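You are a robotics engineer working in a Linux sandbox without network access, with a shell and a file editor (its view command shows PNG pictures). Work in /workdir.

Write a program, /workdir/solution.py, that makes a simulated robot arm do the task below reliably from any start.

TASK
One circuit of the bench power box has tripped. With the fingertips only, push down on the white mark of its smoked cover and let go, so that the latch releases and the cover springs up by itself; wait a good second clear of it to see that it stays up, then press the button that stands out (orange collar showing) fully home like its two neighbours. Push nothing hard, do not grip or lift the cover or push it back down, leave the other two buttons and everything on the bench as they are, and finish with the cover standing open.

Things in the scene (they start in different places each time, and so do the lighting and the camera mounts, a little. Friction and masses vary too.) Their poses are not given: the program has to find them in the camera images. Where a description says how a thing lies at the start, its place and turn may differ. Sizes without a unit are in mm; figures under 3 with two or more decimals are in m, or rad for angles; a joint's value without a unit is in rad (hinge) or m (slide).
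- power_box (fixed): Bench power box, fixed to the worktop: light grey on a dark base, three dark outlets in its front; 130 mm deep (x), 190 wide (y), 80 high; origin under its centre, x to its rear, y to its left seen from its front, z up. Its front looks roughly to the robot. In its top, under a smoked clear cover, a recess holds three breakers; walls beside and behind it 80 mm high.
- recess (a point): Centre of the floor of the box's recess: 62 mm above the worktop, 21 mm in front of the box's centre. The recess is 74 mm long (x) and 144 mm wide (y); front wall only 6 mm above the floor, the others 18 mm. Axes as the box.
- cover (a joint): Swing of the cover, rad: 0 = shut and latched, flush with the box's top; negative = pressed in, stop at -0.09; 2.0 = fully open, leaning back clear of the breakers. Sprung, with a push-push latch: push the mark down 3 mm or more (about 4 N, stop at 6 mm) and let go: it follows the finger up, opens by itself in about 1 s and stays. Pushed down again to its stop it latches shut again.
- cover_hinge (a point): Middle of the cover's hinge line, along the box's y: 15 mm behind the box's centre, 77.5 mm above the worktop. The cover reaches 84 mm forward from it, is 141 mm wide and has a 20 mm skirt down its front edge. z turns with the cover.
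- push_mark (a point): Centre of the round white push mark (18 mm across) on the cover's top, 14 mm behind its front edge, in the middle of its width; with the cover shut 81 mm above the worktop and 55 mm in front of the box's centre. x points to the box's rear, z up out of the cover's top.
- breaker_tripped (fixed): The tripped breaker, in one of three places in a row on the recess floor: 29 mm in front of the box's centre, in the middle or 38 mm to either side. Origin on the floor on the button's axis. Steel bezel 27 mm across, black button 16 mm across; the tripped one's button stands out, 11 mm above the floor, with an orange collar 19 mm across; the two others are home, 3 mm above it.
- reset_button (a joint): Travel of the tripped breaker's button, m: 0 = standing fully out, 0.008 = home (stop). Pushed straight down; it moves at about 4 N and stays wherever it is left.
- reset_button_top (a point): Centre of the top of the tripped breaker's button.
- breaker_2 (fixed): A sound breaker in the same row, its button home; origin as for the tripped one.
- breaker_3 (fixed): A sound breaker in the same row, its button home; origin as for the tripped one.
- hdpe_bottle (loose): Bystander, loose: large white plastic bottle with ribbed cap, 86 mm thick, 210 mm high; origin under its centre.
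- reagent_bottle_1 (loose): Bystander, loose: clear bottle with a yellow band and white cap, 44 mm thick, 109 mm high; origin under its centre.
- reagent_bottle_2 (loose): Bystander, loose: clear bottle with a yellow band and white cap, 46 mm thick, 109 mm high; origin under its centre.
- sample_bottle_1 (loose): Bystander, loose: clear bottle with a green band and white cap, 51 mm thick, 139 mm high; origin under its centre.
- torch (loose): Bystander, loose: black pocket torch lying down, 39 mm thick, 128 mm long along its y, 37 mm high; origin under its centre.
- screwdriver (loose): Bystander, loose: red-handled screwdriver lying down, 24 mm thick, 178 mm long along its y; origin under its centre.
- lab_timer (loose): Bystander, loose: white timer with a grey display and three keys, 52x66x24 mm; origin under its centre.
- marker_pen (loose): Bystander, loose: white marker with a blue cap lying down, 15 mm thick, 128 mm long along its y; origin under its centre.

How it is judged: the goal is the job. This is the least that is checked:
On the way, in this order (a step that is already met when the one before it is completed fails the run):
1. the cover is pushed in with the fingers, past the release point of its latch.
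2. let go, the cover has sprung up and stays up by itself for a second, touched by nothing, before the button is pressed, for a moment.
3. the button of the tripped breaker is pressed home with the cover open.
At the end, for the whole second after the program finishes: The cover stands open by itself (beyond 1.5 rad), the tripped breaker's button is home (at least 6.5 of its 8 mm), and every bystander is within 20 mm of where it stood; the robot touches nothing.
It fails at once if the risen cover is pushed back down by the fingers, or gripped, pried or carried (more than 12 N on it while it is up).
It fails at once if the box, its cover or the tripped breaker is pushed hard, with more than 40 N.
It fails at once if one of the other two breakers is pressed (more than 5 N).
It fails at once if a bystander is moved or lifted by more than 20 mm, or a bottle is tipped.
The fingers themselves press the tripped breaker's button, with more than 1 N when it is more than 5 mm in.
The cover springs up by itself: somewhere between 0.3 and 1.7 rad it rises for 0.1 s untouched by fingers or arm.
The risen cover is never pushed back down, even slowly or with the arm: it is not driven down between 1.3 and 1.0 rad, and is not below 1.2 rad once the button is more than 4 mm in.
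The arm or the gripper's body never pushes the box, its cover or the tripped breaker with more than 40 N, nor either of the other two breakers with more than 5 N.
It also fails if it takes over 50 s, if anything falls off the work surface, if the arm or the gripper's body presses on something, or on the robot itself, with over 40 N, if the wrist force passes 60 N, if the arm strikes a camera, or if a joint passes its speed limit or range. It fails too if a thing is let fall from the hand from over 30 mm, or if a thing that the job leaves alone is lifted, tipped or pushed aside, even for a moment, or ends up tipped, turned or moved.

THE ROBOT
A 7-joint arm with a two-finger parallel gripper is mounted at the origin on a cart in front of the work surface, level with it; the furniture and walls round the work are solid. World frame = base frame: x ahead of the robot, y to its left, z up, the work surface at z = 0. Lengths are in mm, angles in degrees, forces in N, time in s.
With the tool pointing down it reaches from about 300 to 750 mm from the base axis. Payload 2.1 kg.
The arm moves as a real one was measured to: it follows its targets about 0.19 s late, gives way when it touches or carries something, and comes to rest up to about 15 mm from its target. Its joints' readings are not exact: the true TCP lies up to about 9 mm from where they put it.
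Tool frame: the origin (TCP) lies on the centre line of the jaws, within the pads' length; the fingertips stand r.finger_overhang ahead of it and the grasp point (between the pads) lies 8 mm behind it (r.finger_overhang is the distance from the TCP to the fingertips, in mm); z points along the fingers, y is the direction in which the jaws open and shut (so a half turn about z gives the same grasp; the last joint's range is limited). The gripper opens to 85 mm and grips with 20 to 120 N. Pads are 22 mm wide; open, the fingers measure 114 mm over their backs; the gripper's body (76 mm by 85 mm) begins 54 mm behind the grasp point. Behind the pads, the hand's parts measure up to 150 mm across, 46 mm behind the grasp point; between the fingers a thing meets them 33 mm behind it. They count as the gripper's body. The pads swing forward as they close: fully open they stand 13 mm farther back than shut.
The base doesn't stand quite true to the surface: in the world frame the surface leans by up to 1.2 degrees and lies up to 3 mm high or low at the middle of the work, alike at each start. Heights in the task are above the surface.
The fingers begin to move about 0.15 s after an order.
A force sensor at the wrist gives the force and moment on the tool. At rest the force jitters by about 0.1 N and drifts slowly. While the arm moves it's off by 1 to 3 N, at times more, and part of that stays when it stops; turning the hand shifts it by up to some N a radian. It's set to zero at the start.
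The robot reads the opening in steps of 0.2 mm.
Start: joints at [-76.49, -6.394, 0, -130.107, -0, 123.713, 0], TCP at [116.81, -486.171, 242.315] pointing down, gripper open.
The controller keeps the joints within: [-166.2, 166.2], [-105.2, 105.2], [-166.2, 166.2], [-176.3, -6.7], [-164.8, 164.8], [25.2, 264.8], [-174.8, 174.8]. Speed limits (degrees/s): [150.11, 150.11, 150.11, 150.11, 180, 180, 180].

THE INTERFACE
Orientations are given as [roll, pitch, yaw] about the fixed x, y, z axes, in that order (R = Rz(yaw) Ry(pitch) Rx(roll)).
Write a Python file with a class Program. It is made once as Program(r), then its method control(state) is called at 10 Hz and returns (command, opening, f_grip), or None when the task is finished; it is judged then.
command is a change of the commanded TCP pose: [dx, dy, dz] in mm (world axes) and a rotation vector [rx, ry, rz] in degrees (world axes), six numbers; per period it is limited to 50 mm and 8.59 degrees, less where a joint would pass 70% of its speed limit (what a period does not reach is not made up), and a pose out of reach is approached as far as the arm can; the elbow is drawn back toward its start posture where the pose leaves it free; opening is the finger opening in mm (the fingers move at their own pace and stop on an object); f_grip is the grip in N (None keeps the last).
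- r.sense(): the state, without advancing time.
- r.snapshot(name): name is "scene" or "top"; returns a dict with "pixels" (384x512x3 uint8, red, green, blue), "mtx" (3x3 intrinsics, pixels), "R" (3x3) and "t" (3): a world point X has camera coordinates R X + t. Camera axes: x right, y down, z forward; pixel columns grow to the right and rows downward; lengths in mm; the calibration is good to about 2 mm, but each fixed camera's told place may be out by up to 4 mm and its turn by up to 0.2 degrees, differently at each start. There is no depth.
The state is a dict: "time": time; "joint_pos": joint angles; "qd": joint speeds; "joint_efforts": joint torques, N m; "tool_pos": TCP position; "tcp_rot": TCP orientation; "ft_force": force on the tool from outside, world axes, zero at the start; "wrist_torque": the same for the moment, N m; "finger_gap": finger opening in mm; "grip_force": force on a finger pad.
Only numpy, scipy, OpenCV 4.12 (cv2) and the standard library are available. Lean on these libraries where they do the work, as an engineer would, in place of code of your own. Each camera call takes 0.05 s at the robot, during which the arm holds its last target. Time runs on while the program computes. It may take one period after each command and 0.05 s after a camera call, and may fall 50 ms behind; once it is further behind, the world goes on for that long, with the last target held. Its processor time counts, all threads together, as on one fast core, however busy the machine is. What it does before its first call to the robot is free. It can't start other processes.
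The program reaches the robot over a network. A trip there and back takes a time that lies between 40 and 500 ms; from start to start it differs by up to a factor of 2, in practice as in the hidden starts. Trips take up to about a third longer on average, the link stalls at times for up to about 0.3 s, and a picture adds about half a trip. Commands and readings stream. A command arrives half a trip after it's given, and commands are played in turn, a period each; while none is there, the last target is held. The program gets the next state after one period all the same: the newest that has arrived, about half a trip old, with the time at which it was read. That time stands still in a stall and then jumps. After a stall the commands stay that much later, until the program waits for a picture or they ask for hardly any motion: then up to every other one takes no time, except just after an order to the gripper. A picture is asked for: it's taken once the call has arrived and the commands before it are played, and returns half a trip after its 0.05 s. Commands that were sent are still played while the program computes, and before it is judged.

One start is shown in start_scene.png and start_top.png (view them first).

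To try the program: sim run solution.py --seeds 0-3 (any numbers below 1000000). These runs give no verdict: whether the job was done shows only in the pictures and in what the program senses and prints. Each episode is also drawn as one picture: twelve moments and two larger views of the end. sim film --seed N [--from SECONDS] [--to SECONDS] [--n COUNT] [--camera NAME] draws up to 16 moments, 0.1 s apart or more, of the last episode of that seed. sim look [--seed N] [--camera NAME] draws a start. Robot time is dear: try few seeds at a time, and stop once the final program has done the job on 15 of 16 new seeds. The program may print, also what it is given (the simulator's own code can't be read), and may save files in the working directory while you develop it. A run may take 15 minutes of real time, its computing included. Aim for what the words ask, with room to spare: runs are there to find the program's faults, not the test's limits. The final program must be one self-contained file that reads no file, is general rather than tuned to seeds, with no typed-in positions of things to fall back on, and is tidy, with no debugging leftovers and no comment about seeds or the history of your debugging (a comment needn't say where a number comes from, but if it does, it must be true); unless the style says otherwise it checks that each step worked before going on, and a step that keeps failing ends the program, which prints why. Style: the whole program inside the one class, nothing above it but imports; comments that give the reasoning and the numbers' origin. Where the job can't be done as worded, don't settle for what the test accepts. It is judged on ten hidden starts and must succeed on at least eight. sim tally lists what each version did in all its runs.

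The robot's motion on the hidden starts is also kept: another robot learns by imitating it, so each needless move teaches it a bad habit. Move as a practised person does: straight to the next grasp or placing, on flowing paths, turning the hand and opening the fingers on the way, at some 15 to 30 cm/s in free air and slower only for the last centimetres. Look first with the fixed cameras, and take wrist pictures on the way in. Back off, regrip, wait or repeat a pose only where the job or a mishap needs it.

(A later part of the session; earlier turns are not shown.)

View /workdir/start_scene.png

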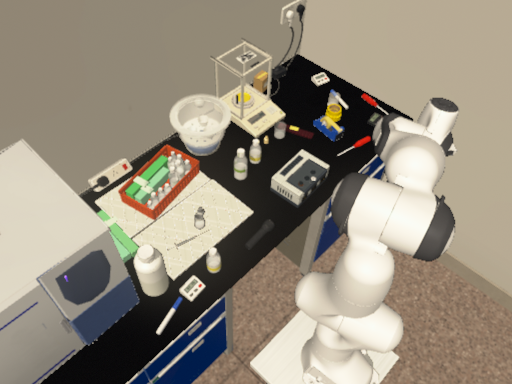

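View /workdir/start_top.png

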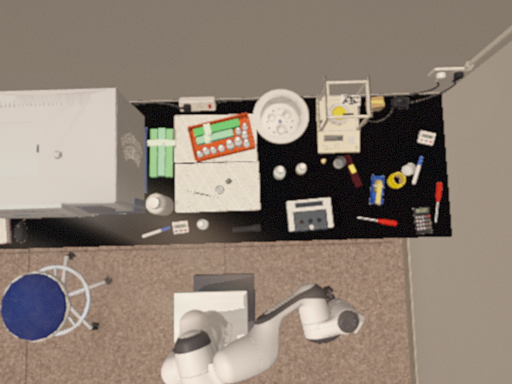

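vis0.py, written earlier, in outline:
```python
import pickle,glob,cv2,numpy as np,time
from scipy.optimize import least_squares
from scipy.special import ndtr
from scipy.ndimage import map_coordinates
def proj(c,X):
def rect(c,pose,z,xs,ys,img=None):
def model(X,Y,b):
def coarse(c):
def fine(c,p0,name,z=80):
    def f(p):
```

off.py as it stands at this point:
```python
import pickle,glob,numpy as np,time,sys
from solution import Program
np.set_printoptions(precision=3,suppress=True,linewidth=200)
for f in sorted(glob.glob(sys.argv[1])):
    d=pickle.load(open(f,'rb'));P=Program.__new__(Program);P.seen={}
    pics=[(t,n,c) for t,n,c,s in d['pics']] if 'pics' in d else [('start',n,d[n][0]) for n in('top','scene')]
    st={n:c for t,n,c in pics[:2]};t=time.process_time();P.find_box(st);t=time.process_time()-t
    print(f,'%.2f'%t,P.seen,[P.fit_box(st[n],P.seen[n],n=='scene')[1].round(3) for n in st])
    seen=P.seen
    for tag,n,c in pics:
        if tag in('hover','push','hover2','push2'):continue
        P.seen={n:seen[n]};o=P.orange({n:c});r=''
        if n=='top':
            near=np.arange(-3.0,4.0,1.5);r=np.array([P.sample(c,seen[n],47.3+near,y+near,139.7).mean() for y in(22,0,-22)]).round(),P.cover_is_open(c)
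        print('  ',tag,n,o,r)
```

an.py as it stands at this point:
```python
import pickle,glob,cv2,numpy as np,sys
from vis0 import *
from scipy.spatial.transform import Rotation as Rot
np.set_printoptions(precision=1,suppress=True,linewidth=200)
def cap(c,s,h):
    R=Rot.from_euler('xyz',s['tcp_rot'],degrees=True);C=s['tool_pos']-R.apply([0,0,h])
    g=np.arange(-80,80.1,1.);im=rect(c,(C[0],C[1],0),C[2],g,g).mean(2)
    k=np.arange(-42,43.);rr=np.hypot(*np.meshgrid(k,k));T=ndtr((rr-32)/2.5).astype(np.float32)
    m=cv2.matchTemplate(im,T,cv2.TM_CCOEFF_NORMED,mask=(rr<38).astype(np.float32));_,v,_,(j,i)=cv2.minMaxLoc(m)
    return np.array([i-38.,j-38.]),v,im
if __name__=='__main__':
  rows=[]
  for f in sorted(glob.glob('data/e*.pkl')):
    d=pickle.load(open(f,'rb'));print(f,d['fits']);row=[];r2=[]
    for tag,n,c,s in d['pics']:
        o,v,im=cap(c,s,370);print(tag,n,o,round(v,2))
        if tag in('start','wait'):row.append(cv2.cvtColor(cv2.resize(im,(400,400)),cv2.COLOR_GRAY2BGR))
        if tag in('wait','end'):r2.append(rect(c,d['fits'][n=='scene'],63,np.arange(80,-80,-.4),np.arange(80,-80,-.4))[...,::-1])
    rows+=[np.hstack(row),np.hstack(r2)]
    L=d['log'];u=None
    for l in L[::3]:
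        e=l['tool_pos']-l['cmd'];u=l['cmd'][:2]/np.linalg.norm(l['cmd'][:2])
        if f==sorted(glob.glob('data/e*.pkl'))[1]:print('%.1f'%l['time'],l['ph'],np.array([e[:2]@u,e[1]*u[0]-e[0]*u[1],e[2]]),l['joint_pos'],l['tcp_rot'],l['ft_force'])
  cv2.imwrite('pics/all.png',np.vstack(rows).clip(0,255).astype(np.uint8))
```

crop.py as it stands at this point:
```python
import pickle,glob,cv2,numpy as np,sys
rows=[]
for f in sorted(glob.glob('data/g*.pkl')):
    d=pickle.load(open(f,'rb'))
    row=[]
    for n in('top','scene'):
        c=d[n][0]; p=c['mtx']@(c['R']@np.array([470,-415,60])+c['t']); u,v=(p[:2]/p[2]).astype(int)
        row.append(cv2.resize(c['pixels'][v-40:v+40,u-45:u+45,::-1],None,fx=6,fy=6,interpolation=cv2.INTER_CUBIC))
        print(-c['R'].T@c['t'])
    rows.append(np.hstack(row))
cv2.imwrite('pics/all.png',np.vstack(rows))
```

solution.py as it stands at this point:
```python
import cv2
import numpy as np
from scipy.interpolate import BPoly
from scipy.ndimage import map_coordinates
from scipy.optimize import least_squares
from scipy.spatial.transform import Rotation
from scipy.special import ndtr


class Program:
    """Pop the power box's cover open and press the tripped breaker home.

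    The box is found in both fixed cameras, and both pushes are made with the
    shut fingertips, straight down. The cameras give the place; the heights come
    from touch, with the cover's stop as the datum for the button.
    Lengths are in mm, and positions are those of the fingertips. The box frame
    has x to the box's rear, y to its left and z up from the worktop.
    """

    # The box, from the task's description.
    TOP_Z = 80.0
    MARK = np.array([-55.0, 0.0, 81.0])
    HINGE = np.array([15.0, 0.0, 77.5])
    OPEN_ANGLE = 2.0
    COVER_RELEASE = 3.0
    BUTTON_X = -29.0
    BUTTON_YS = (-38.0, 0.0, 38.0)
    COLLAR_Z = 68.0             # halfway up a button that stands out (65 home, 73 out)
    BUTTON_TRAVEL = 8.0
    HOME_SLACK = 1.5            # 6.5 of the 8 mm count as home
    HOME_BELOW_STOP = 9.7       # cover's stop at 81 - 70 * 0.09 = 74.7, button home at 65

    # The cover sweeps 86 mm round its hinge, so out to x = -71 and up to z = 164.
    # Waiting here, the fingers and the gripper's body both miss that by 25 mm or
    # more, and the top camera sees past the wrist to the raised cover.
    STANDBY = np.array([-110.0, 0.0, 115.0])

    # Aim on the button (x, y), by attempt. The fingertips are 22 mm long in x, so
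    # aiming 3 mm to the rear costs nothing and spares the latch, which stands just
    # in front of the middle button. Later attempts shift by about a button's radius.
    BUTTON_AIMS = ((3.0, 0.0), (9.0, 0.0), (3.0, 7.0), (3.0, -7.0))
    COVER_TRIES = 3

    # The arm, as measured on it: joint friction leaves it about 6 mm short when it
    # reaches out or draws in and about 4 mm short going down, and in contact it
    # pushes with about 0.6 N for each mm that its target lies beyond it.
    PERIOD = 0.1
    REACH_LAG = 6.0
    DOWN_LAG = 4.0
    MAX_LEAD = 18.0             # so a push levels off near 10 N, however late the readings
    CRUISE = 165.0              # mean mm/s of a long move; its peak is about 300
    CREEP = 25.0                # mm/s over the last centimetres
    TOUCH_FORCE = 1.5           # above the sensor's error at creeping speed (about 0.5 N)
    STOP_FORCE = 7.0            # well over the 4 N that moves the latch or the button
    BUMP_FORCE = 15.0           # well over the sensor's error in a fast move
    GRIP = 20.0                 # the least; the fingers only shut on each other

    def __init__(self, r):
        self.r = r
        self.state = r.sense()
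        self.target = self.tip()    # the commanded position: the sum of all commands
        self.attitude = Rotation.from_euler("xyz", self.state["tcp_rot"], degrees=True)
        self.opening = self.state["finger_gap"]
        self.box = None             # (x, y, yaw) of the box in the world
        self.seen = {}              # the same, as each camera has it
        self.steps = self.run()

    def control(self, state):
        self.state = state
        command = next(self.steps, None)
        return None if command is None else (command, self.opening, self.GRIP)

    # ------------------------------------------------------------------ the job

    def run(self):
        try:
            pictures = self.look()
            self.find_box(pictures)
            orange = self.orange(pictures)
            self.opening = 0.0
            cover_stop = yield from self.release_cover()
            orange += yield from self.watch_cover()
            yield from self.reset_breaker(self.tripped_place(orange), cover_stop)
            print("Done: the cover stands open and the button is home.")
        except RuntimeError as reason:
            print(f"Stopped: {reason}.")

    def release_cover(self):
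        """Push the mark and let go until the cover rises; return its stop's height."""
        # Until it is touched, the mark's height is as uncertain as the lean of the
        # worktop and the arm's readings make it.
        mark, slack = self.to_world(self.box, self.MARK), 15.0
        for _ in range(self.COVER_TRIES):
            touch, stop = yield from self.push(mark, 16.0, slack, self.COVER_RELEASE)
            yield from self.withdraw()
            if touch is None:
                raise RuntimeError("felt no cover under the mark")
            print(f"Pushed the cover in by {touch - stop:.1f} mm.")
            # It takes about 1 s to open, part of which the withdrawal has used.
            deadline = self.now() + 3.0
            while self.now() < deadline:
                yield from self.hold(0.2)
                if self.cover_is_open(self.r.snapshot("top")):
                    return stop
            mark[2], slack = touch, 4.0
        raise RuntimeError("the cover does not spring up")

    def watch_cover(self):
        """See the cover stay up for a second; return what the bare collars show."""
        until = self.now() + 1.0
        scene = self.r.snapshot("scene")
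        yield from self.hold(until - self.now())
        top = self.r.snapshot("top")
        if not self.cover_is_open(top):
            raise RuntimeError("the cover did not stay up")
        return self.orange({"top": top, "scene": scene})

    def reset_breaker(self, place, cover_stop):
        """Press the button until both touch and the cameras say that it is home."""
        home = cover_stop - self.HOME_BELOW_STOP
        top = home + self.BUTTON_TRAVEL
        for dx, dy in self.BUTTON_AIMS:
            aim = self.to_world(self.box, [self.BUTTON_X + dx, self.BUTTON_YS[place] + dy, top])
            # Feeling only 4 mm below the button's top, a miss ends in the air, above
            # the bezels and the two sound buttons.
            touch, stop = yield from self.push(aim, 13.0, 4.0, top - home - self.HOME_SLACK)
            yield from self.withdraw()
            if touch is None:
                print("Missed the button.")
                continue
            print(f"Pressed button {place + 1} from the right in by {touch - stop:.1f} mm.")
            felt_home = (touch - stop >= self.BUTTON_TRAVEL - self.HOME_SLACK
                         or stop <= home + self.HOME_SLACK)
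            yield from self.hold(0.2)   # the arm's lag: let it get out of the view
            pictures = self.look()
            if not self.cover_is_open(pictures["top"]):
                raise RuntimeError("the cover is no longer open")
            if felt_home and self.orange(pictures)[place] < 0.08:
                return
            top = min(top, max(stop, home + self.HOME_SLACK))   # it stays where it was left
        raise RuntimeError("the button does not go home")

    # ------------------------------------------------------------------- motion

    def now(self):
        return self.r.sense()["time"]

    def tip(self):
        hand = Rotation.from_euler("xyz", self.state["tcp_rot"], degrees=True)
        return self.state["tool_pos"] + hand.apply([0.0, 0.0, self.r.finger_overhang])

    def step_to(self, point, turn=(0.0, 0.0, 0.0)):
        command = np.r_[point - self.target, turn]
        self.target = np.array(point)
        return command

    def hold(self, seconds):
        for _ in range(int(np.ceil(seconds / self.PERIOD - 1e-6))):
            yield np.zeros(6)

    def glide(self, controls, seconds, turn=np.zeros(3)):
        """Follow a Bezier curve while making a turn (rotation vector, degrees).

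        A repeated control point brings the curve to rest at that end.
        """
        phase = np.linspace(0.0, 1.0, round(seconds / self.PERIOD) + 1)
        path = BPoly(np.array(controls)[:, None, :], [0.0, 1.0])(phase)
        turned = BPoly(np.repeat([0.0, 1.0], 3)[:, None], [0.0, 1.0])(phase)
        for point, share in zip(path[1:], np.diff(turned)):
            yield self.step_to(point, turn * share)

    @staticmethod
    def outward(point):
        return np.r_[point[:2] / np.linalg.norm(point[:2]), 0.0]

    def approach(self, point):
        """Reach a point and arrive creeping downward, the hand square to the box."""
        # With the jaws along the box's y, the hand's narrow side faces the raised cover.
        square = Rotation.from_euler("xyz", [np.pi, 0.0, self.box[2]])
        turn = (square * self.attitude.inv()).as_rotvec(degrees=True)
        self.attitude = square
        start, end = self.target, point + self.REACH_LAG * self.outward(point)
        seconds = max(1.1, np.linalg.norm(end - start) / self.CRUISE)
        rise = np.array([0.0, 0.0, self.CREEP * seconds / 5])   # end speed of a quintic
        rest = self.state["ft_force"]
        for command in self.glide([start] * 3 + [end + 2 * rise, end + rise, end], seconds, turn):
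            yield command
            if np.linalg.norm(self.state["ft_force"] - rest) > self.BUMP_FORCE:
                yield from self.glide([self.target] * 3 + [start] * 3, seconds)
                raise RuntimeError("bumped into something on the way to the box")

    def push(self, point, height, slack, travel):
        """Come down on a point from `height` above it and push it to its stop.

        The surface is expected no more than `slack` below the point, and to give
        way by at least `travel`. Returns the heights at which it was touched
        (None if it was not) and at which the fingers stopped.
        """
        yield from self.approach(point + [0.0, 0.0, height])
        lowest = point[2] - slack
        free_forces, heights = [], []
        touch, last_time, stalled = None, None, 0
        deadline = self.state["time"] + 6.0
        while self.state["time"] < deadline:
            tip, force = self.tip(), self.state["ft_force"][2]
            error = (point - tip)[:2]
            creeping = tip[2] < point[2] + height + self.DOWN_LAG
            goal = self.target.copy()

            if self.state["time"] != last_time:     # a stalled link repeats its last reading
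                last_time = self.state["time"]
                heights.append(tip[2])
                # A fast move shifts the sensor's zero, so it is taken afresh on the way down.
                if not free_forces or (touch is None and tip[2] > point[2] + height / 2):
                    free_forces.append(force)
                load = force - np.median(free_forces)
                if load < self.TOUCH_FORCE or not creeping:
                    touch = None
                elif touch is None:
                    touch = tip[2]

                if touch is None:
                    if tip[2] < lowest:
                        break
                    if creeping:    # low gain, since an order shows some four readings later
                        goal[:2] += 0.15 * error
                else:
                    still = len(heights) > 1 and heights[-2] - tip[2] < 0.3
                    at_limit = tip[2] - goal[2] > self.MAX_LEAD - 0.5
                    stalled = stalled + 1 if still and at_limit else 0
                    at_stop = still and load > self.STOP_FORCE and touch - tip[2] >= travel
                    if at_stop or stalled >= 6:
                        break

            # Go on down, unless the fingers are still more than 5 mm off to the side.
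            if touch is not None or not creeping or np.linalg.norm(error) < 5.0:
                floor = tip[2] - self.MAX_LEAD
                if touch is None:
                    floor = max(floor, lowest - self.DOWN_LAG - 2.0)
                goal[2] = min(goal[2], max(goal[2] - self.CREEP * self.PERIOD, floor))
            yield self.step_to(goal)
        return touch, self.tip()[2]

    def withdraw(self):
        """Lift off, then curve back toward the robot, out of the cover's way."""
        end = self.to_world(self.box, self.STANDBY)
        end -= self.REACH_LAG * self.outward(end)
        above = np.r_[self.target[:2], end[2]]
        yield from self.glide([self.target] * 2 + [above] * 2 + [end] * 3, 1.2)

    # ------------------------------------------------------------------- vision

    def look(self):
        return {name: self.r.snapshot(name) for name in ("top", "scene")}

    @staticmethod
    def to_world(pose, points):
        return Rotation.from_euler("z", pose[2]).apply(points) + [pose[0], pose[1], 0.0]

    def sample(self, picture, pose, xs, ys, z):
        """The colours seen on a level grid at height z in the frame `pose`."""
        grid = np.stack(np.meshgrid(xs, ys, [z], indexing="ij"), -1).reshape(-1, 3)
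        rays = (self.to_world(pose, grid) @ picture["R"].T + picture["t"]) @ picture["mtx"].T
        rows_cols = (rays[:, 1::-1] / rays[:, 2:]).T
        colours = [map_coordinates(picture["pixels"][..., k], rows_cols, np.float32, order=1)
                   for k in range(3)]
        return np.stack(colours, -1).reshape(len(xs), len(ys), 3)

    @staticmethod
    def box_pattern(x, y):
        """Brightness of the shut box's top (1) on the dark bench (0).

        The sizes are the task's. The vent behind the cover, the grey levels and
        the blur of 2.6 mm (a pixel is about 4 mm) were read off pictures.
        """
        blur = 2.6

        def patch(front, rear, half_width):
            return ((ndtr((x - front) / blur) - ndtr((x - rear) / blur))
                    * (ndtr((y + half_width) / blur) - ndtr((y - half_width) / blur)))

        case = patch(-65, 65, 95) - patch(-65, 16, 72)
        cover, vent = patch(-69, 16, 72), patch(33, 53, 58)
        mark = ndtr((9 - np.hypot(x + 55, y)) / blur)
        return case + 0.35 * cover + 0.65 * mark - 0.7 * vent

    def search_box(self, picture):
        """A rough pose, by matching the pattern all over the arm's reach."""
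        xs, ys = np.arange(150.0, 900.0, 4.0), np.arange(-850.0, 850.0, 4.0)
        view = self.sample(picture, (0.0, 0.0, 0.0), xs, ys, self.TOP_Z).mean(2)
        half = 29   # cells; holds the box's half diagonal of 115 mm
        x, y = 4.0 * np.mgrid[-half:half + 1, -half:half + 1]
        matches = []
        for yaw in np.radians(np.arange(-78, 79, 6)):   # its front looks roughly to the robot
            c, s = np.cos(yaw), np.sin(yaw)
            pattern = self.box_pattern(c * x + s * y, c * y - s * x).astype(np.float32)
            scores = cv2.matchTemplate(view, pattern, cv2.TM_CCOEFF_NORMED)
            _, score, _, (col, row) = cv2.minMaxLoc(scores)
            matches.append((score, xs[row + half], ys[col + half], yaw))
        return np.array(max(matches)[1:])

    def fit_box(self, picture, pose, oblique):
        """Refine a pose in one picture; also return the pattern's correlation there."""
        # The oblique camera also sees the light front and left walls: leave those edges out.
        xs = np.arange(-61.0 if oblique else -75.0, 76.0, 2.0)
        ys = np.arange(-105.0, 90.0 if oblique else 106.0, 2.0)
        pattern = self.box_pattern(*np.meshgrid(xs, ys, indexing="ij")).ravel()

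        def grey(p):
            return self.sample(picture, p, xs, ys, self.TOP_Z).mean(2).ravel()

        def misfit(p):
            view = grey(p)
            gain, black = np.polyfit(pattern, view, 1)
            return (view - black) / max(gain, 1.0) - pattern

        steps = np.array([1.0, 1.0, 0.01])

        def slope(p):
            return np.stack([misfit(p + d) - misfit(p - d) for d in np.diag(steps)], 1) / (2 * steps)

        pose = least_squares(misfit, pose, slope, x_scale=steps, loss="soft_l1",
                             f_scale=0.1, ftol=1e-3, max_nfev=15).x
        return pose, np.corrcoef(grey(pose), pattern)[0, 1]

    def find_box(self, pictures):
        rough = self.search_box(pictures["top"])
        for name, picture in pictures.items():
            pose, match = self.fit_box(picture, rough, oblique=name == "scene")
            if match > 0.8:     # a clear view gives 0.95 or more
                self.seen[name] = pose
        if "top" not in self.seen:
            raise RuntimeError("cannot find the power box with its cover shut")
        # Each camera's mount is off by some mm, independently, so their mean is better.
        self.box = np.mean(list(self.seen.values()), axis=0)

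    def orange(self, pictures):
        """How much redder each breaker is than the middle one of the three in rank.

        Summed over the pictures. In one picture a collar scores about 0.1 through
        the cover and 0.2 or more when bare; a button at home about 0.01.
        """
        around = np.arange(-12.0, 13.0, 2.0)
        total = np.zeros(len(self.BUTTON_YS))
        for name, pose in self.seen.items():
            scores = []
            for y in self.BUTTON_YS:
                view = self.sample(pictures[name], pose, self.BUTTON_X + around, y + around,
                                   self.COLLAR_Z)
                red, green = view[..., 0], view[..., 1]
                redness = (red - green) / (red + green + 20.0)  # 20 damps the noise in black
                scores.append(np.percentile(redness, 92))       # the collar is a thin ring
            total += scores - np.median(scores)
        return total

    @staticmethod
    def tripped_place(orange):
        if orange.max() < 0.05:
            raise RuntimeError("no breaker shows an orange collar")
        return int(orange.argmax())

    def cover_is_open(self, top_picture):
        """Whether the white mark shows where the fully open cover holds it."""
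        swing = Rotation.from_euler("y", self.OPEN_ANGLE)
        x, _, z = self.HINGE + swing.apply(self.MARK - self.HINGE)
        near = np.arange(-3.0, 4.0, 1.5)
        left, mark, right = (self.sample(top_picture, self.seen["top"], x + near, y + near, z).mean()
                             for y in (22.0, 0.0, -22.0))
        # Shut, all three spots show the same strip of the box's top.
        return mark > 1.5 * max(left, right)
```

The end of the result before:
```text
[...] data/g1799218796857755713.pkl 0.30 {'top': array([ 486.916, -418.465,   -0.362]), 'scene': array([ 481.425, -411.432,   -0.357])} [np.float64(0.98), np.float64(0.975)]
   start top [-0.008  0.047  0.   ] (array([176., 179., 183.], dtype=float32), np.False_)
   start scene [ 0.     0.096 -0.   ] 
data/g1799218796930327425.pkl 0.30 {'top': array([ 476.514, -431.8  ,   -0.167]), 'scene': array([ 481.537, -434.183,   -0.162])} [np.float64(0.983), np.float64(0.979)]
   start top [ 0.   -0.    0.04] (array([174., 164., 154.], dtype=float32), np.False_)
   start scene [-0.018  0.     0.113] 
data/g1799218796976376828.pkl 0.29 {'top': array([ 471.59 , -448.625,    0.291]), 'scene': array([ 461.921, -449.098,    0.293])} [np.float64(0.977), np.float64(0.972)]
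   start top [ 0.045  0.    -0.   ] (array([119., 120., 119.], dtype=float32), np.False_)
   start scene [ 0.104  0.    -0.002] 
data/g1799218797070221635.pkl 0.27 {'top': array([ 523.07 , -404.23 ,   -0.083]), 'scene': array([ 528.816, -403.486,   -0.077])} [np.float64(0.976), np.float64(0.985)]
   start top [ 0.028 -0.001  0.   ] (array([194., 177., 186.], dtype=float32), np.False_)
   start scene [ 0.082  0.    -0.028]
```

```bash
cd /workdir; cat > z.py <<'E'
import pickle,glob,numpy as np,cv2
from vis0 import *
rows=[]
for f in sorted(glob.glob('data/e*.pkl')):
    d=pickle.load(open(f,'rb'));row=[]
    for tag,n,c,s in d['pics']:
        if tag=='wait':
            p=d['fits'][n=='scene']
            if n=='top':
                im=rect(c,p,140,np.arange(90,-30,-.25),np.arange(90,-90,-.25))[...,::-1].copy()
                for x in(20,40,60):cv2.line(im,(0,(90-x)*4),(30,(90-x)*4),(0,255,0));cv2.putText(im,str(x),(32,(90-x)*4),0,.5,(0,255,0))
            else:
                u,v=proj(c,np.array([p[0],p[1],110])).astype(int);im=cv2.resize(c['pixels'][v-30:v+30,u-40:u+40,::-1],None,fx=8,fy=8,interpolation=cv2.INTER_CUBIC).astype(np.float32)
                im=(im/255).clip(0,1)**.7*255
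                for X in([47.3,0,139.7],[50,70,154],[50,-70,154]):
                    cs,sn=np.cos(p[2]),np.sin(p[2]);q=(proj(c,np.array([p[0]+cs*X[0]-sn*X[1],p[1]+sn*X[0]+cs*X[1],X[2]]))-[u-40,v-30]+.5)*8
                    cv2.drawMarker(im,tuple(int(a) for a in q),(0,255,0),0,8)
            row.append(im)
    rows.append(np.hstack(row))
cv2.imwrite('pics/all.png',np.vstack(rows).clip(0,255).astype(np.uint8))
E
python3 z.py
```

View /workdir/pics/all.png

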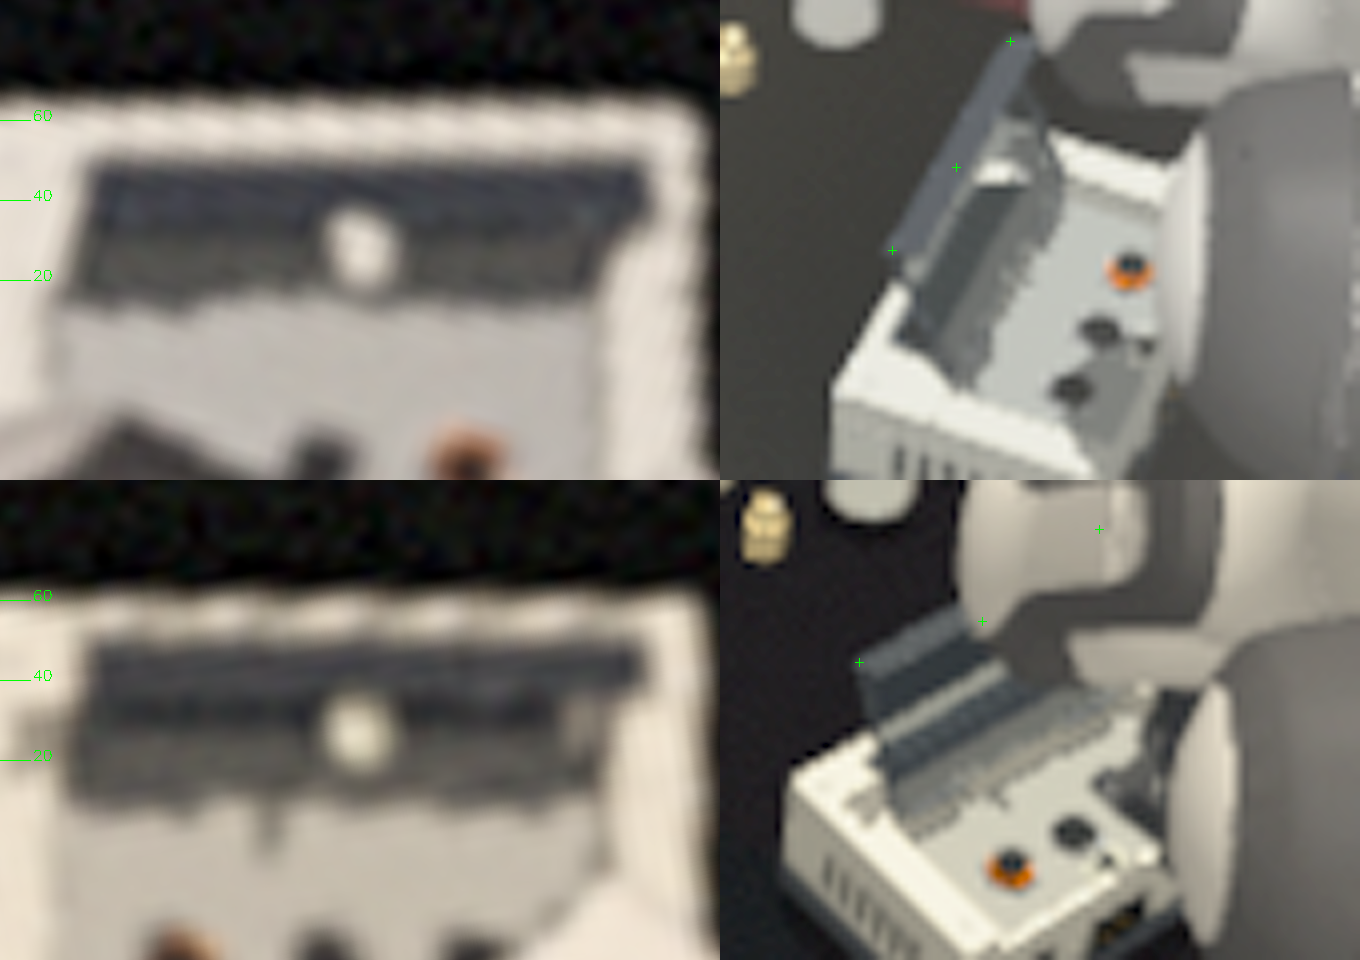

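```bash
cd /workdir; python3 - <<'E'
s=open('solution.py').read()
i=s.index('    def cover_is_open')
s=s[:i]+'''    def cover_is_open(self, top_picture):
        """Whether the white catch under the mark shows where the open cover holds it."""
        x, y, z = self.RAISED_CATCH
        near = np.arange(-3.0, 4.0, 1.5)
        left, catch, right = (
            self.sample(top_picture, self.seen["top"], x + near, y + side + near, z).mean()
            for side in (22.0, 0.0, -22.0))
        # Open, it is about twice as bright as the smoked cover on either side. Shut,
        # all three spots show the same light strip of the box's top.
        return catch > 1.4 * max(left, right)
'''
s=s.replace('''    HINGE = np.array([15.0, 0.0, 77.5])
    OPEN_ANGLE = 2.0
''','')
s=s.replace('''
    # The cover sweeps''','''
    # Read off top pictures of the fully open cover.
    RAISED_CATCH = (28.0, 0.0, 140.0)

    # The cover sweeps''')
s=s.replace('''        Summed over the pictures. In one picture a collar scores about 0.1 through
        the cover and 0.2 or more when bare; a button at home about 0.01.''','''        Summed over the pictures. Through the cover a collar scores about 0.04 from
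        the top and 0.1 obliquely, bare about 0.1 and 0.3; a button at home about 0.01.''')
s=s.replace('[place] < 0.08','[place] < 0.06')
s=s.replace('"""How much redder each breaker is than the middle one of the three in rank.','"""How much redder each breaker is than the median of the three.')
open('solution.py','w').write(s)
E
cat > wrap.txt <<'E'


import pickle, time
Base = Program
class Spy:
    def __init__(s, r): s.r=r; s.pics=[]; s.finger_overhang=r.finger_overhang
    def sense(s): return s.r.sense()
    def snapshot(s, n):
        c=s.r.snapshot(n); s.pics.append(('start' if len(s.pics)<2 else 'p%d'%len(s.pics),n,c,s.r.sense())); return c
class Program(Base):
    def __init__(s, r):
        s.log=[]; s.pushes=[]; super().__init__(Spy(r))
    def push(s, point, *a):
        res = yield from super().push(point, *a)
        e=Rotation.from_euler('z',-s.box[2]).apply(s.tip()-point)
        print('push t=%.1f'%s.state['time'],'err(box)',e.round(1),res); s.pushes.append((point.copy(),res,s.state)); return res
    def control(s, st):
        c=super().control(st); s.log.append(dict(st,cmd=s.target.copy(),tip=s.tip()))
        if c is None:
            n='data/r%d.pkl'%time.time_ns(); print(n,s.box.round(2)); pickle.dump(dict(log=s.log,pics=s.r.pics,box=s.box,seen=s.seen,pushes=s.pushes),open(n,'wb'))
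        return c
E
python3 off.py 'data/e*.pkl' | grep top; cat solution.py wrap.txt > dev.py; sim run dev.py --seeds 2-4
```

```text
data/e1799218890438285777.pkl 0.33 {'top': array([ 471.59 , -448.625,    0.291]), 'scene': array([ 461.921, -449.097,    0.293])} [np.float64(0.977), np.float64(0.972)]
   start top [ 0.045  0.    -0.   ] (array([119., 120., 119.], dtype=float32), np.False_)
   wait top [ 0.108 -0.012  0.   ] (array([ 99., 100.,  96.], dtype=float32), np.True_)
   end top [ 0.    -0.001  0.014] (array([ 99., 100.,  97.], dtype=float32), np.True_)
data/e1799218890459582682.pkl 0.31 {'top': array([ 476.514, -431.8  ,   -0.167]), 'scene': array([ 481.536, -434.183,   -0.162])} [np.float64(0.983), np.float64(0.979)]
   start top [ 0.   -0.    0.04] (array([174., 164., 154.], dtype=float32), np.False_)
   wait top [ 0.    -0.001  0.098] (array([94., 88., 95.], dtype=float32), np.True_)
   end top [ 0.    -0.002  0.   ] (array([95., 88., 95.], dtype=float32), np.True_)
seed 2: ran (12.77 s, 0.2 s of it while the program computed)
  peaks (forces smoothed over 0.04 s; joint_speed as a share of its limit): {'wrist_N': 15.7, 'joint_speed': 0.2}
  printed:
    push t=4.1 err(box) [-0.6 -1.1 -5.1] (np.float64(81.60017403150697), np.float64(75.86095747399406))
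    Pushed the cover in by 5.7 mm.
    push t=9.8 err(box) [ 0.6 -1.2 -7.5] (np.float64(74.08344600641624), np.float64(66.67001044675746))
    Pressed button 2 from the right in by 7.4 mm.
    Done: the cover stands open and the button is home.
    data/r1799219233178008373.pkl [ 4.8417e+02 -4.1495e+02 -3.6000e-01]
seed 3: ran (13.21 s, 0.2 s of it while the program computed)
  peaks (forces smoothed over 0.04 s; joint_speed as a share of its limit): {'wrist_N': 14.9, 'joint_speed': 0.24}
  printed:
    push t=4.4 err(box) [-1.3 -1.8 -4.8] (np.float64(81.57696091910044), np.float64(76.17723788994795))
    Pushed the cover in by 5.4 mm.
    push t=10.2 err(box) [ 1.  -1.7 -7.4] (np.float64(74.57452188202926), np.float64(67.04770477297062))
    Pressed button 1 from the right in by 7.5 mm.
    Done: the cover stands open and the button is home.
    data/r1799219230236319579.pkl [ 5.2594e+02 -4.0386e+02 -8.0000e-02]
seed 4: ran (13.49 s, 0.18 s of it while the program computed)
  peaks (forces smoothed over 0.04 s; joint_speed as a share of its limit): {'wrist_N': 16.15, 'joint_speed': 0.19}
  printed:
    push t=4.4 err(box) [-0.9 -1.7 -4.6] (np.float64(82.18186391749553), np.float64(76.35285674995256))
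    Pushed the cover in by 5.8 mm.
    push t=10.4 err(box) [-1.2  0.7 -7.9] (np.float64(73.63987528793905), np.float64(66.78776610661768))
    Pressed button 3 from the right in by 6.9 mm.
    Done: the cover stands open and the button is home.
    data/r1799219232877176578.pkl [ 4.8377e+02 -4.5290e+02 -2.4000e-01]
seed 2 drawn, picture: /workdir/pics/film_9_2.png
seed 3 drawn, picture: /workdir/pics/film_9_3.png
seed 4 drawn, picture: /workdir/pics/film_9_4.png
3 run
```

```bash
cd /workdir; cat > lg.py <<'E'
import pickle,sys,numpy as np
from scipy.spatial.transform import Rotation as Rot
np.set_printoptions(precision=1,suppress=True,linewidth=200)
d=pickle.load(open(sys.argv[1],'rb'));b=d['box'];B=lambda p:Rot.from_euler('z',-b[2]).apply(p-[b[0],b[1],0])
for l in d['log']:print('%.2f'%l['time'],B(l['cmd']),B(l['tip']),l['ft_force'],l['tcp_rot'])
print([(t,n,s['time']) for t,n,c,s in d['pics']])
E
python3 lg.py data/r1799219233178008373.pkl; python3 off.py 'data/r*.pkl'; sim film --seed 2 --from 3.6 --to 6.6 --n 16 --camera scene
```

View /workdir/pics/film_9_2.png

```text
0.00 [-318.7 -195.6  230.1] [-318.9 -195.7  230.2] [0. 0. 0.] [180.    0.1 -76.5]
0.52 [-317.2 -194.5  229.5] [-318.9 -195.7  230.2] [-0.  -0.1 -0.1] [180.    0.1 -76.5]
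0.62 [-313.4 -191.8  227.9] [-318.9 -195.7  230.2] [-0.  -0.  -0.1] [180.    0.1 -76.5]
0.72 [-306.8 -187.1  225.1] [-318.9 -195.7  230.2] [-0.1  0.1 -0.2] [180.    0.1 -76.5]
0.82 [-297.1 -180.1  221. ] [-318.6 -195.3  230. ] [-0.1 -0.1  0.4] [180.    0.1 -76.4]
0.93 [-284.2 -170.8  215.6] [-316.4 -193.2  229.1] [-0.7 -0.3  0.5] [180.    0.3 -76. ]
1.02 [-268.3 -159.4  208.8] [-311.9 -188.9  227.4] [-0.5 -0.3  0.7] [179.9   0.5 -75. ]
1.12 [-249.7 -146.1  200.8] [-303.6 -182.   224.4] [-0.3 -0.2  0.7] [179.9   0.6 -73.3]
1.22 [-229.1 -131.2  191.9] [-291.6 -173.2  219.8] [-1.6 -1.4  0.4] [179.8   0.7 -70.9]
1.32 [-207.  -115.4  182.2] [-276.4 -162.3  213.6] [-1.  -1.9 -0.5] [179.8   0.7 -67.8]
1.42 [-184.2  -99.   172.1] [-258.5 -149.2  206.1] [ 0.6 -1.4 -2.6] [179.8   0.6 -64.2]
1.52 [-161.3  -82.6  161.8] [-238.4 -134.2  197.5] [ 1.1  0.3 -1.2] [179.8   0.6 -60.2]
1.62 [-139.2  -66.7  151.6] [-215.8 -115.6  186.5] [ 0.8 -0.5 -1. ] [179.9   0.5 -55.4]
1.73 [-118.6  -51.9  141.8] [-194.6  -97.   175.7] [ 0.3 -1.  -1.2] [-179.9    0.5  -50.9]
1.82 [-100.1  -38.6  132.7] [-174.8  -80.2  166.3] [ 0.9  1.3 -1. ] [-179.7    0.4  -46.7]
1.92 [-84.2 -27.2 124.5] [-153.6  -63.4  156.6] [-1.3 -0.7  1.6] [-179.6    0.3  -42.1]
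2.02 [-71.3 -17.9 117.3] [-131.7  -47.   146.4] [-0.8  1.7 -0.4] [-179.6    0.3  -37.5]
2.12 [-61.5 -10.9 111.3] [-113.3  -33.6  137.2] [-0.1  0.9 -0.5] [-179.5    0.3  -33.6]
2.22 [-54.9  -6.2 106.4] [-98.4 -23.  129.2] [ 0.5  1.1 -1.1] [-179.5    0.3  -30.4]
2.33 [-51.2  -3.5 102.6] [-83.6 -12.8 120.5] [ 0.8  0.7 -0.9] [-179.4    0.4  -27.3]
2.42 [-49.7  -2.4  99.6] [-73.7  -6.3 114.1] [-0.6  1.   0.1] [-179.4    0.4  -25.3]
2.52 [-49.4  -2.2  97. ] [-65.4  -1.  108.2] [ 0.4 -0.1  0.4] [-179.3    0.4  -23.7]
2.62 [-49.4  -2.2  94.5] [-59.9   2.6 103.6] [ 0.2  0.5 -0. ] [-179.2    0.4  -22.6]
2.73 [-49.2  -2.9  92. ] [-56.6   4.5  99.9] [ 0.7  0.7 -0.5] [-179.1    0.4  -22. ]
2.82 [-49.1  -3.6  89.5] [-55.6   4.4  97.5] [-0.3 -0.1 -0.5] [-179.1    0.4  -21.7]
2.92 [-49.   -4.1  87. ] [-55.6   3.3  95.1] [-0.2  0.6 -0.1] [-179.1    0.4  -21.6]
3.02 [-48.9  -4.4  84.5] [-55.7   2.2  93.2] [ 0.1 -0.  -0.1] [-179.2    0.4  -21.6]
3.12 [-48.8  -4.6  82. ] [-55.9   1.1  91.1] [0.1 0.2 0.1] [-179.3    0.5  -21.5]
3.22 [-48.6  -4.6  79.5] [-55.9   0.3  88.7] [-0.  -0.4  0. ] [-179.4    0.5  -21.5]
3.32 [-48.5  -4.6  77. ] [-55.9  -0.3  86.2] [ 0.2 -0.3  0.2] [-179.5    0.5  -21.4]
3.42 [-48.4  -4.5  74.5] [-55.8  -0.7  83.4] [-0.1  0.1  0.2] [-179.5    0.5  -21.4]
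3.52 [-48.4  -4.5  72. ] [-55.8  -0.8  81.6] [-0.7  1.   3.1] [-179.6    0.6  -21.3]
3.62 [-48.4  -4.5  69.5] [-55.8  -0.8  81.3] [-1.   1.   3.4] [-179.7    0.6  -21.3]
3.72 [-48.4  -4.5  67. ] [-55.8  -0.9  80.8] [-1.1  1.2  3.8] [-179.8    0.7  -21.3]
3.82 [-48.4  -4.5  64.5] [-55.8  -0.9  79.5] [-1.3  1.8  4.1] [-179.9    0.7  -21.2]
3.92 [-48.4  -4.5  62. ] [-55.8  -0.9  77.4] [-1.1  2.   4. ] [-179.9    0.8  -21.2]
4.02 [-48.4  -4.5  59.5] [-55.6  -1.1  75.9] [-4.7  5.6 10.5] [-180.     0.8  -21.1]
4.12 [-48.4  -4.5  64.1] [-55.6  -1.1  75.9] [-4.6  5.  12.1] [179.9   0.8 -21.1]
4.22 [-49.   -4.4  74.1] [-55.7  -1.1  75.8] [-4.8  5.3 14. ] [179.9   0.8 -21. ]
4.33 [-50.9  -4.2  85.4] [-55.6  -1.1  75.8] [-4.7  5.1 12.4] [179.8   0.8 -21. ]
4.42 [-55.1  -3.8  95.5] [-55.6  -1.1  76.1] [-4.3  4.5  8. ] [179.9   0.8 -21. ]
4.52 [-62.   -3.1 103.4] [-55.5  -1.2  76.4] [-2.4  2.9  3.5] [179.9   0.8 -21. ]
4.62 [-71.5  -2.1 108.9] [-54.7  -1.8  78.7] [-2.   2.4  2.5] [179.9   0.5 -21. ]
4.72 [-82.6  -0.9 112.3] [-53.3  -3.   84.8] [0.2 1.8 1.9] [179.8   0.1 -21. ]
4.82 [-94.    0.2 114. ] [-52.6  -3.9  92.6] [2.5 1.5 1.1] [179.7  -0.4 -21. ]
4.92 [-104.1    1.3  114.7] [-54.7  -4.9 100.9] [ 2.6 -1.1  1.1] [179.5  -0.9 -21. ]
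5.02 [-111.3    2.   115. ] [-61.9  -5.6 107. ] [ 1.3 -0.8  1.1] [179.4  -1.  -20.9]
5.12 [-114.8    2.4  115. ] [-73.6  -5.4 110.2] [ 0.5 -1.  -0.1] [179.4  -0.7 -20.9]
5.22 [-115.5    2.4  115. ] [-87.9  -4.1 110.1] [ 0.2 -0.1 -1.3] [179.5  -0.1 -21. ]
5.32 [-115.5    2.4  115. ] [-100.2   -2.2  109.3] [-0.2  0.6 -1.2] [179.7   0.5 -21. ]
5.42 [-115.5    2.4  115. ] [-108.    -0.7  109.2] [-1.1  0.9 -0.1] [179.8   0.8 -21. ]
5.52 [-115.5    2.4  115. ] [-111.7    0.3  109.8] [-0.8  0.1  0.2] [179.8   0.9 -21. ]
5.74 [-115.5    2.4  115. ] [-113.3    0.7  110.3] [0.2 0.1 0. ] [179.8   0.9 -21. ]
5.84 [-115.5    2.4  115. ] [-113.4    0.6  110.3] [0.1 0.1 0.1] [179.8   0.9 -21. ]
6.19 [-115.5    2.4  115. ] [-113.6    0.1  110.2] [-0.   0.1  0.1] [179.9   0.9 -21. ]
6.28 [-115.5    2.4  115. ] [-113.6    0.1  110.2] [0.  0.1 0. ] [179.9   0.9 -21. ]
6.38 [-115.5    2.4  115. ] [-113.6    0.2  110.2] [0.  0.1 0. ] [179.9   0.9 -21. ]
6.48 [-115.5    2.4  115. ] [-113.6    0.2  110.2] [0.1 0.1 0.1] [179.9   0.9 -21. ]
6.59 [-115.5    2.4  115. ] [-113.6    0.2  110.2] [0.1 0.1 0.1] [179.9   0.9 -21. ]
6.69 [-115.5    2.4  115. ] [-113.6    0.2  110.2] [0.  0.1 0. ] [179.9   0.9 -21. ]
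6.78 [-115.5    2.4  115. ] [-113.6    0.2  110.2] [ 0.1 -0.   0. ] [179.9   0.9 -21. ]
6.88 [-115.5    2.4  115. ] [-113.6    0.2  110.2] [0.1 0.1 0. ] [179.9   0.9 -21. ]
6.98 [-114.9    2.4  114.9] [-113.6    0.2  110.2] [0.1 0.1 0.1] [179.8   0.9 -21. ]
7.21 [-111.2    2.2  114.2] [-113.7    0.2  110.2] [0.1 0.1 0.1] [179.8   0.9 -21. ]
7.31 [-103.2    1.9  112.7] [-113.6    0.2  110.2] [0.1 0.1 0.2] [179.8   0.9 -21. ]
7.41 [-91.1   1.3 110.3] [-113.6    0.4  110.2] [-0.1  0.   0.1] [179.8   1.  -21. ]
7.51 [-76.    0.5 107.2] [-113.2    1.1  110.2] [ 0.1  0.1 -0.4] [179.8   0.9 -20.9]
7.61 [-59.9  -0.2 103.5] [-110.6    2.1  111.2] [-0.3  0.1  0.9] [179.8   0.8 -20.7]
7.71 [-44.8  -1.   99.7] [-103.     2.4  112.7] [-0.8  0.2 -0.2] [179.6   0.4 -20.4]
7.81 [-32.7  -1.5  96. ] [-90.4   2.1 112.8] [-1.6 -0.2  1. ] [179.5  -0.1 -20. ]
7.92 [-24.7  -1.9  92.6] [-73.5   1.5 110.1] [-0.7 -0.3  0.6] [179.4  -0.6 -19.9]
8.01 [-21.   -2.1  89.7] [-58.5   0.9 105.9] [-0.2  0.3  1.4] [179.4  -0.9 -19.9]
8.12 [-20.4  -2.1  87.2] [-43.2   0.5  99.6] [1.  0.  1.3] [179.5  -1.1 -19.8]
8.21 [-20.4  -2.1  84.7] [-33.4   0.2  94.2] [-0.1 -0.2 -0.2] [179.6  -1.1 -19.8]
8.32 [-20.4  -2.1  82.2] [-26.1  -0.2  88.7] [ 0.5  0.2 -0.2] [179.7  -1.  -19.8]
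8.41 [-20.8  -2.   79.7] [-23.3  -0.8  85.2] [ 0.6  0.  -0.1] [179.8  -1.  -19.8]
8.51 [-21.3  -1.8  77.2] [-22.6  -1.4  82.6] [ 0.2 -0.2 -0.2] [179.8  -0.8 -19.9]
8.61 [-21.7  -1.5  74.7] [-23.   -1.7  80.7] [ 0.2 -0.1 -0.5] [179.8  -0.7 -19.9]
8.72 [-22.1  -1.3  72.2] [-23.8  -1.7  79.1] [ 0.2  0.1 -0.3] [179.9  -0.5 -19.9]
8.81 [-22.3  -1.   69.7] [-24.4  -1.5  77.5] [ 0.2 -0.3  0.3] [179.9  -0.4 -19.9]
8.92 [-22.4  -0.9  67.2] [-25.2  -1.2  75.3] [-0.1  0.2 -0. ] [180.   -0.2 -19.9]
9.02 [-22.4  -0.9  64.7] [-25.5  -1.1  74.1] [-0.7  0.8  3.4] [180.   -0.1 -19.9]
9.11 [-22.4  -0.9  62.2] [-25.5  -1.   74.1] [-0.8  0.9  3.7] [179.9  -0.1 -19.9]
9.22 [-22.4  -0.9  59.7] [-25.6  -1.   73.9] [-0.1  0.4  3.8] [179.9  -0.1 -19.9]
9.31 [-22.4  -0.9  57.2] [-25.7  -1.   73.3] [ 0.7 -0.3  4. ] [179.9  -0.  -19.9]
9.41 [-22.4  -0.9  54.7] [-25.6  -1.   72. ] [0.4 0.  4.4] [179.9  -0.  -19.8]
9.51 [-22.4  -0.9  52.2] [-25.6  -1.   69.9] [ 0.2 -0.8  3.9] [179.9   0.  -19.8]
9.61 [-22.4  -0.9  49.7] [-25.6  -1.   67.4] [ 0.4 -0.7  4. ] [179.9   0.  -19.8]
9.71 [-22.4  -0.9  48.7] [-25.4  -1.2  66.7] [-3.   2.6 10.8] [179.9  -0.  -19.8]
9.81 [-22.5  -0.9  54.2] [-25.4  -1.2  66.7] [-3.3  3.  10.4] [179.9  -0.  -19.8]
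9.91 [-23.2  -0.8  66.1] [-25.4  -1.2  66.6] [-3.4  3.1 10.9] [179.8  -0.  -19.8]
10.01 [-25.9  -0.7  79.6] [-25.4  -1.2  66.6] [-3.4  3.2 11.2] [179.8   0.  -19.8]
10.11 [-31.7  -0.5  91.7] [-25.3  -1.2  66.9] [-3.2  2.9  6.9] [179.8  -0.  -19.8]
10.21 [-41.3  -0.2 101.2] [-25.2  -1.3  67.3] [0.  0.  0.1] [179.8  -0.  -19.9]
10.31 [-54.4   0.3 107.7] [-24.5  -2.1  69.4] [ 0.4  0.  -1. ] [179.7  -0.2 -19.9]
10.41 [-69.9   0.8 111.7] [-24.3  -3.8  76.1] [ 0.2 -0.4 -0.6] [179.6  -0.4 -20.1]
10.51 [-85.7   1.4 113.8] [-27.6  -5.2  85.8] [ 0.9 -0.   0.2] [179.4  -0.5 -20.3]
10.61 [-99.7   1.9 114.7] [-36.   -5.7  95.2] [ 1.1 -0.6 -0.2] [179.3  -0.6 -20.6]
10.71 [-109.7    2.2  115. ] [-49.2  -5.2 102.2] [1.1 1.2 0.6] [179.2  -0.4 -20.8]
10.82 [-114.6    2.4  115. ] [-67.3  -3.6 106.5] [ 0.2 -0.5  1. ] [179.3   0.1 -20.9]
10.91 [-115.5    2.4  115. ] [-83.1  -2.2 108.5] [-0.3 -0.2  1. ] [179.5   0.6 -20.9]
11.02 [-115.5    2.4  115. ] [-98.7  -0.8 109.8] [-0.8  0.5  0.3] [179.7   1.1 -20.9]
11.11 [-115.5    2.4  115. ] [-107.2    0.1  110.6] [-1.7  0.5  0.4] [179.8   1.2 -21. ]
11.21 [-115.5    2.4  115. ] [-111.8    1.3  111.1] [-0.2  0.1  0.4] [179.8   1.2 -21. ]
[('start', 'top', 0.0917), ('start', 'scene', 0.225), ('p2', 'top', 5.6417), ('p3', 'top', 5.9583), ('p4', 'scene', 6.0917), ('p5', 'top', 7.1167), ('p6', 'top', 11.3333), ('p7', 'scene', 11.45)]
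data/r1799219230236319579.pkl 0.29 {'top': array([ 523.07 , -404.23 ,   -0.083]), 'scene': array([ 528.816, -403.489,   -0.077])} [np.float64(0.976), np.float64(0.985)]
   start top [ 0.028 -0.001  0.   ] (array([194., 177., 186.], dtype=float32), np.False_)
   start scene [ 0.085  0.    -0.026] 
   p2 top [ 0.091 -0.001  0.   ] (array([194., 177., 186.], dtype=float32), np.False_)
   p3 top [ 0.091  0.    -0.002] (array([156., 156., 147.], dtype=float32), np.True_)
   p4 scene [-0.016  0.001  0.   ] 
   p5 top [ 0.093  0.    -0.001] (array([92., 90., 85.], dtype=float32), np.True_)
   p6 top [ 0.004 -0.001  0.   ] (array([94., 90., 85.], dtype=float32), np.True_)
   p7 scene [-0.014  0.     0.   ] 
data/r1799219232877176578.pkl 0.28 {'top': array([ 479.972, -451.055,   -0.244]), 'scene': array([ 487.575, -454.735,   -0.233])} [np.float64(0.975), np.float64(0.974)]
   start top [-0.002  0.     0.049] (array([180., 186., 184.], dtype=float32), np.False_)
   start scene [-0.003  0.     0.101] 
   p2 top [ 0.    -0.001  0.095] (array([180., 186., 185.], dtype=float32), np.False_)
   p3 top [ 0.    -0.002  0.093] (array([ 96.,  95., 100.], dtype=float32), np.True_)
   p4 scene [-0.014  0.     0.222] 
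   p5 top [-0.001  0.     0.09 ] (array([ 95.,  96., 101.], dtype=float32), np.True_)
   p6 top [ 0.001  0.    -0.001] (array([ 95.,  96., 102.], dtype=float32), np.True_)
   p7 scene [-0.002  0.002  0.   ] 
data/r1799219233178008373.pkl 0.28 {'top': array([ 486.916, -418.465,   -0.362]), 'scene': array([ 481.424, -411.433,   -0.357])} [np.float64(0.98), np.float64(0.975)]
   start top [-0.008  0.047  0.   ] (array([176., 179., 183.], dtype=float32), np.False_)
   start scene [ 0.     0.101 -0.   ] 
   p2 top [ 0.     0.142 -0.003] (array([177., 178., 184.], dtype=float32), np.False_)
   p3 top [ 0.     0.146 -0.002] (array([95., 91., 94.], dtype=float32), np.True_)
   p4 scene [ 0.     0.015 -0.007] 
   p5 top [-0.002  0.142  0.   ] (array([75., 72., 72.], dtype=float32), np.True_)
   p6 top [ 0.001 -0.     0.   ] (array([76., 72., 71.], dtype=float32), np.True_)
   p7 scene [ 0.007 -0.004  0.   ] 
picture: /workdir/pics/part_0_2.png
```

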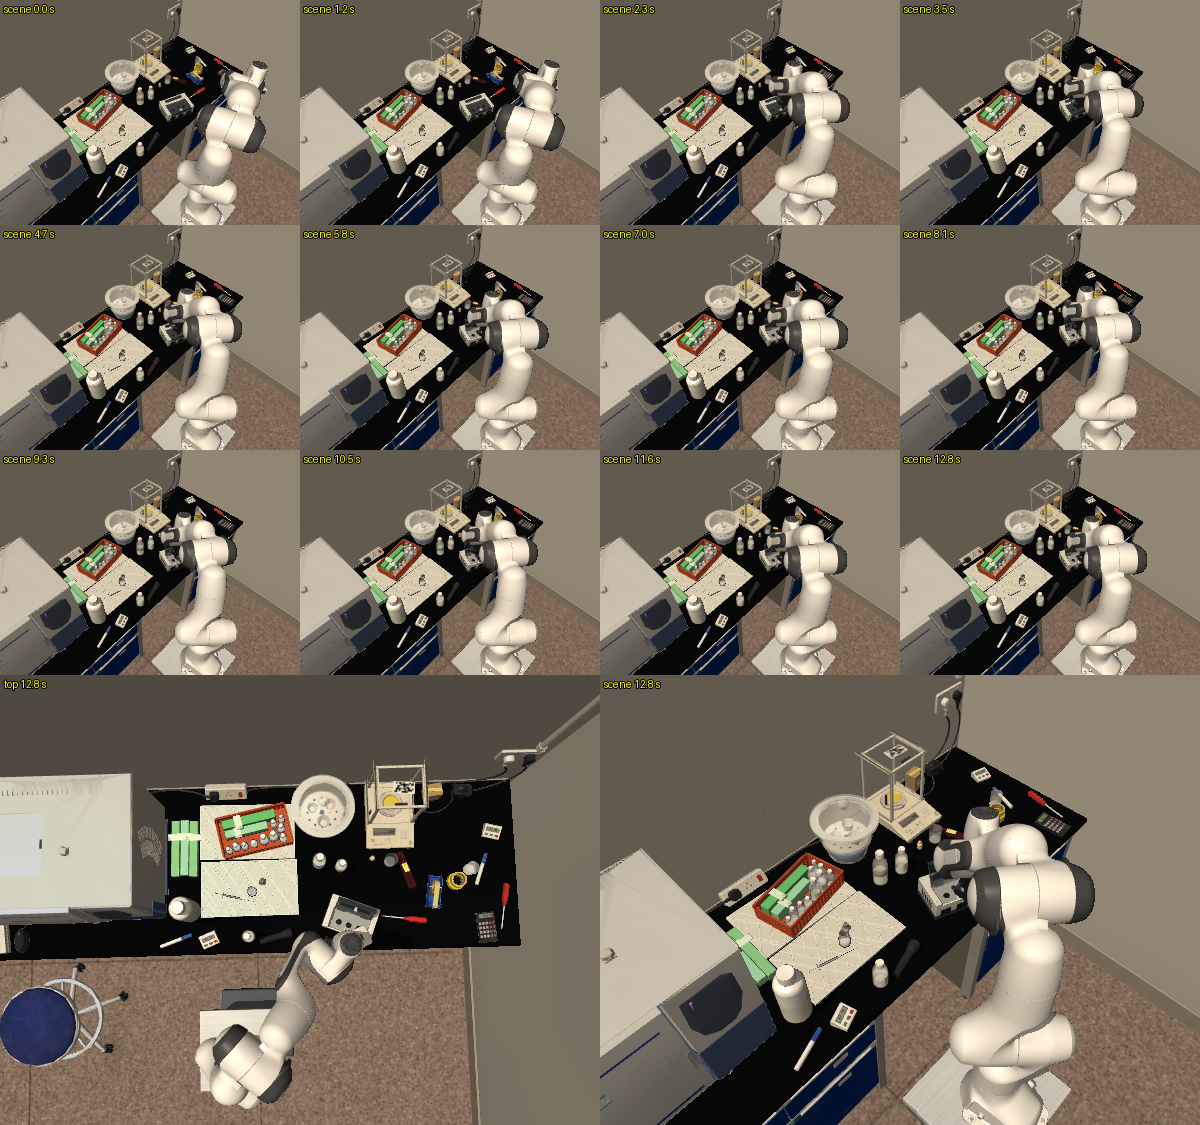

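```bash
cd /workdir; python3 - <<'E'
s=open('solution.py').read()
s=s.replace('STANDBY = np.array([-110.0, 0.0, 115.0])','STANDBY = np.array([-110.0, 0.0, 130.0])')
s=s.replace('''        above = np.r_[self.target[:2], end[2]]
''','''        # Straight up to clear the box's top first. From there the path still climbs more
        # steeply than the cover lies as it follows the fingers (about 0.4 rad), so that
        # sliding off its edge does not press it back.
        above = np.r_[self.target[:2], self.TOP_Z + 20.0]
''')
s=s.replace('''                if load < self.TOUCH_FORCE or not creeping:
                    touch = None
                elif touch is None:
                    touch = tip[2]
''','''                if load < self.TOUCH_FORCE or not creeping:
                    touch = None
                elif touch is None and tip[2] >= lowest:    # anything lower is something else
                    touch = tip[2]
''')
s=s.replace('more than 5 mm off','more than 6 mm off').replace('np.linalg.norm(error) < 5.0','np.linalg.norm(error) < 6.0')
open('solution.py','w').write(s)
E
cat solution.py wrap.txt > dev.py
(cat dev.py; echo "    BUTTON_AIMS=((3.,19.),(-12.,0.),(3.,0.))") > f1.py
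sim run f1.py --seeds 2
(cat dev.py; cat <<'E'
    n=0
    def approach(s,p):
        s.n+=1; s.MAX_LEAD=7. if s.n==1 else 18.
        yield from super().approach(p)
E
) > f2.py; sim run f2.py --seeds 5
```

```text
seed 2: ran (19.97 s, 0.2 s of it while the program computed)
  peaks (forces smoothed over 0.04 s; joint_speed as a share of its limit): {'wrist_N': 15.8, 'joint_speed': 0.2}
  printed:
    push t=4.1 err(box) [-0.6 -1.1 -5.1] (np.float64(81.60017403150697), np.float64(75.86095747399406))
    Pushed the cover in by 5.7 mm.
    push t=9.2 err(box) [-2.3  0.3 -5.5] (None, np.float64(68.63418419873979))
    Missed the button.
    push t=12.6 err(box) [-0.9  1.  -4.9] (None, np.float64(69.2720589731762))
    Missed the button.
    push t=17.0 err(box) [-0.3 -1.5 -7.4] (np.float64(72.69921422073911), np.float64(66.73317718817631))
    Pressed button 2 from the right in by 6.0 mm.
    Done: the cover stands open and the button is home.
    data/r1799219322935352153.pkl [ 4.8417e+02 -4.1495e+02 -3.6000e-01]
seed 2 drawn, picture: /workdir/pics/film_10_2.png
1 run
seed 5: ran (14.07 s, 0.18 s of it while the program computed)
  peaks (forces smoothed over 0.04 s; joint_speed as a share of its limit): {'wrist_N': 11.82, 'joint_speed': 0.22}
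  printed:
    push t=5.4 err(box) [-0.4 -1.  -3.6] (np.float64(81.80510506453612), np.float64(77.42801332196626))
    Pushed the cover in by 4.4 mm.
    push t=11.1 err(box) [ 0.4 -0.3 -9.4] (np.float64(73.92655795910142), np.float64(66.35281071316119))
    Pressed button 1 from the right in by 7.6 mm.
    Done: the cover stands open and the button is home.
    data/r1799219349087949408.pkl [ 4.8453e+02 -3.4705e+02 -2.8000e-01]
seed 5 drawn, picture: /workdir/pics/film_11_5.png
1 run
```

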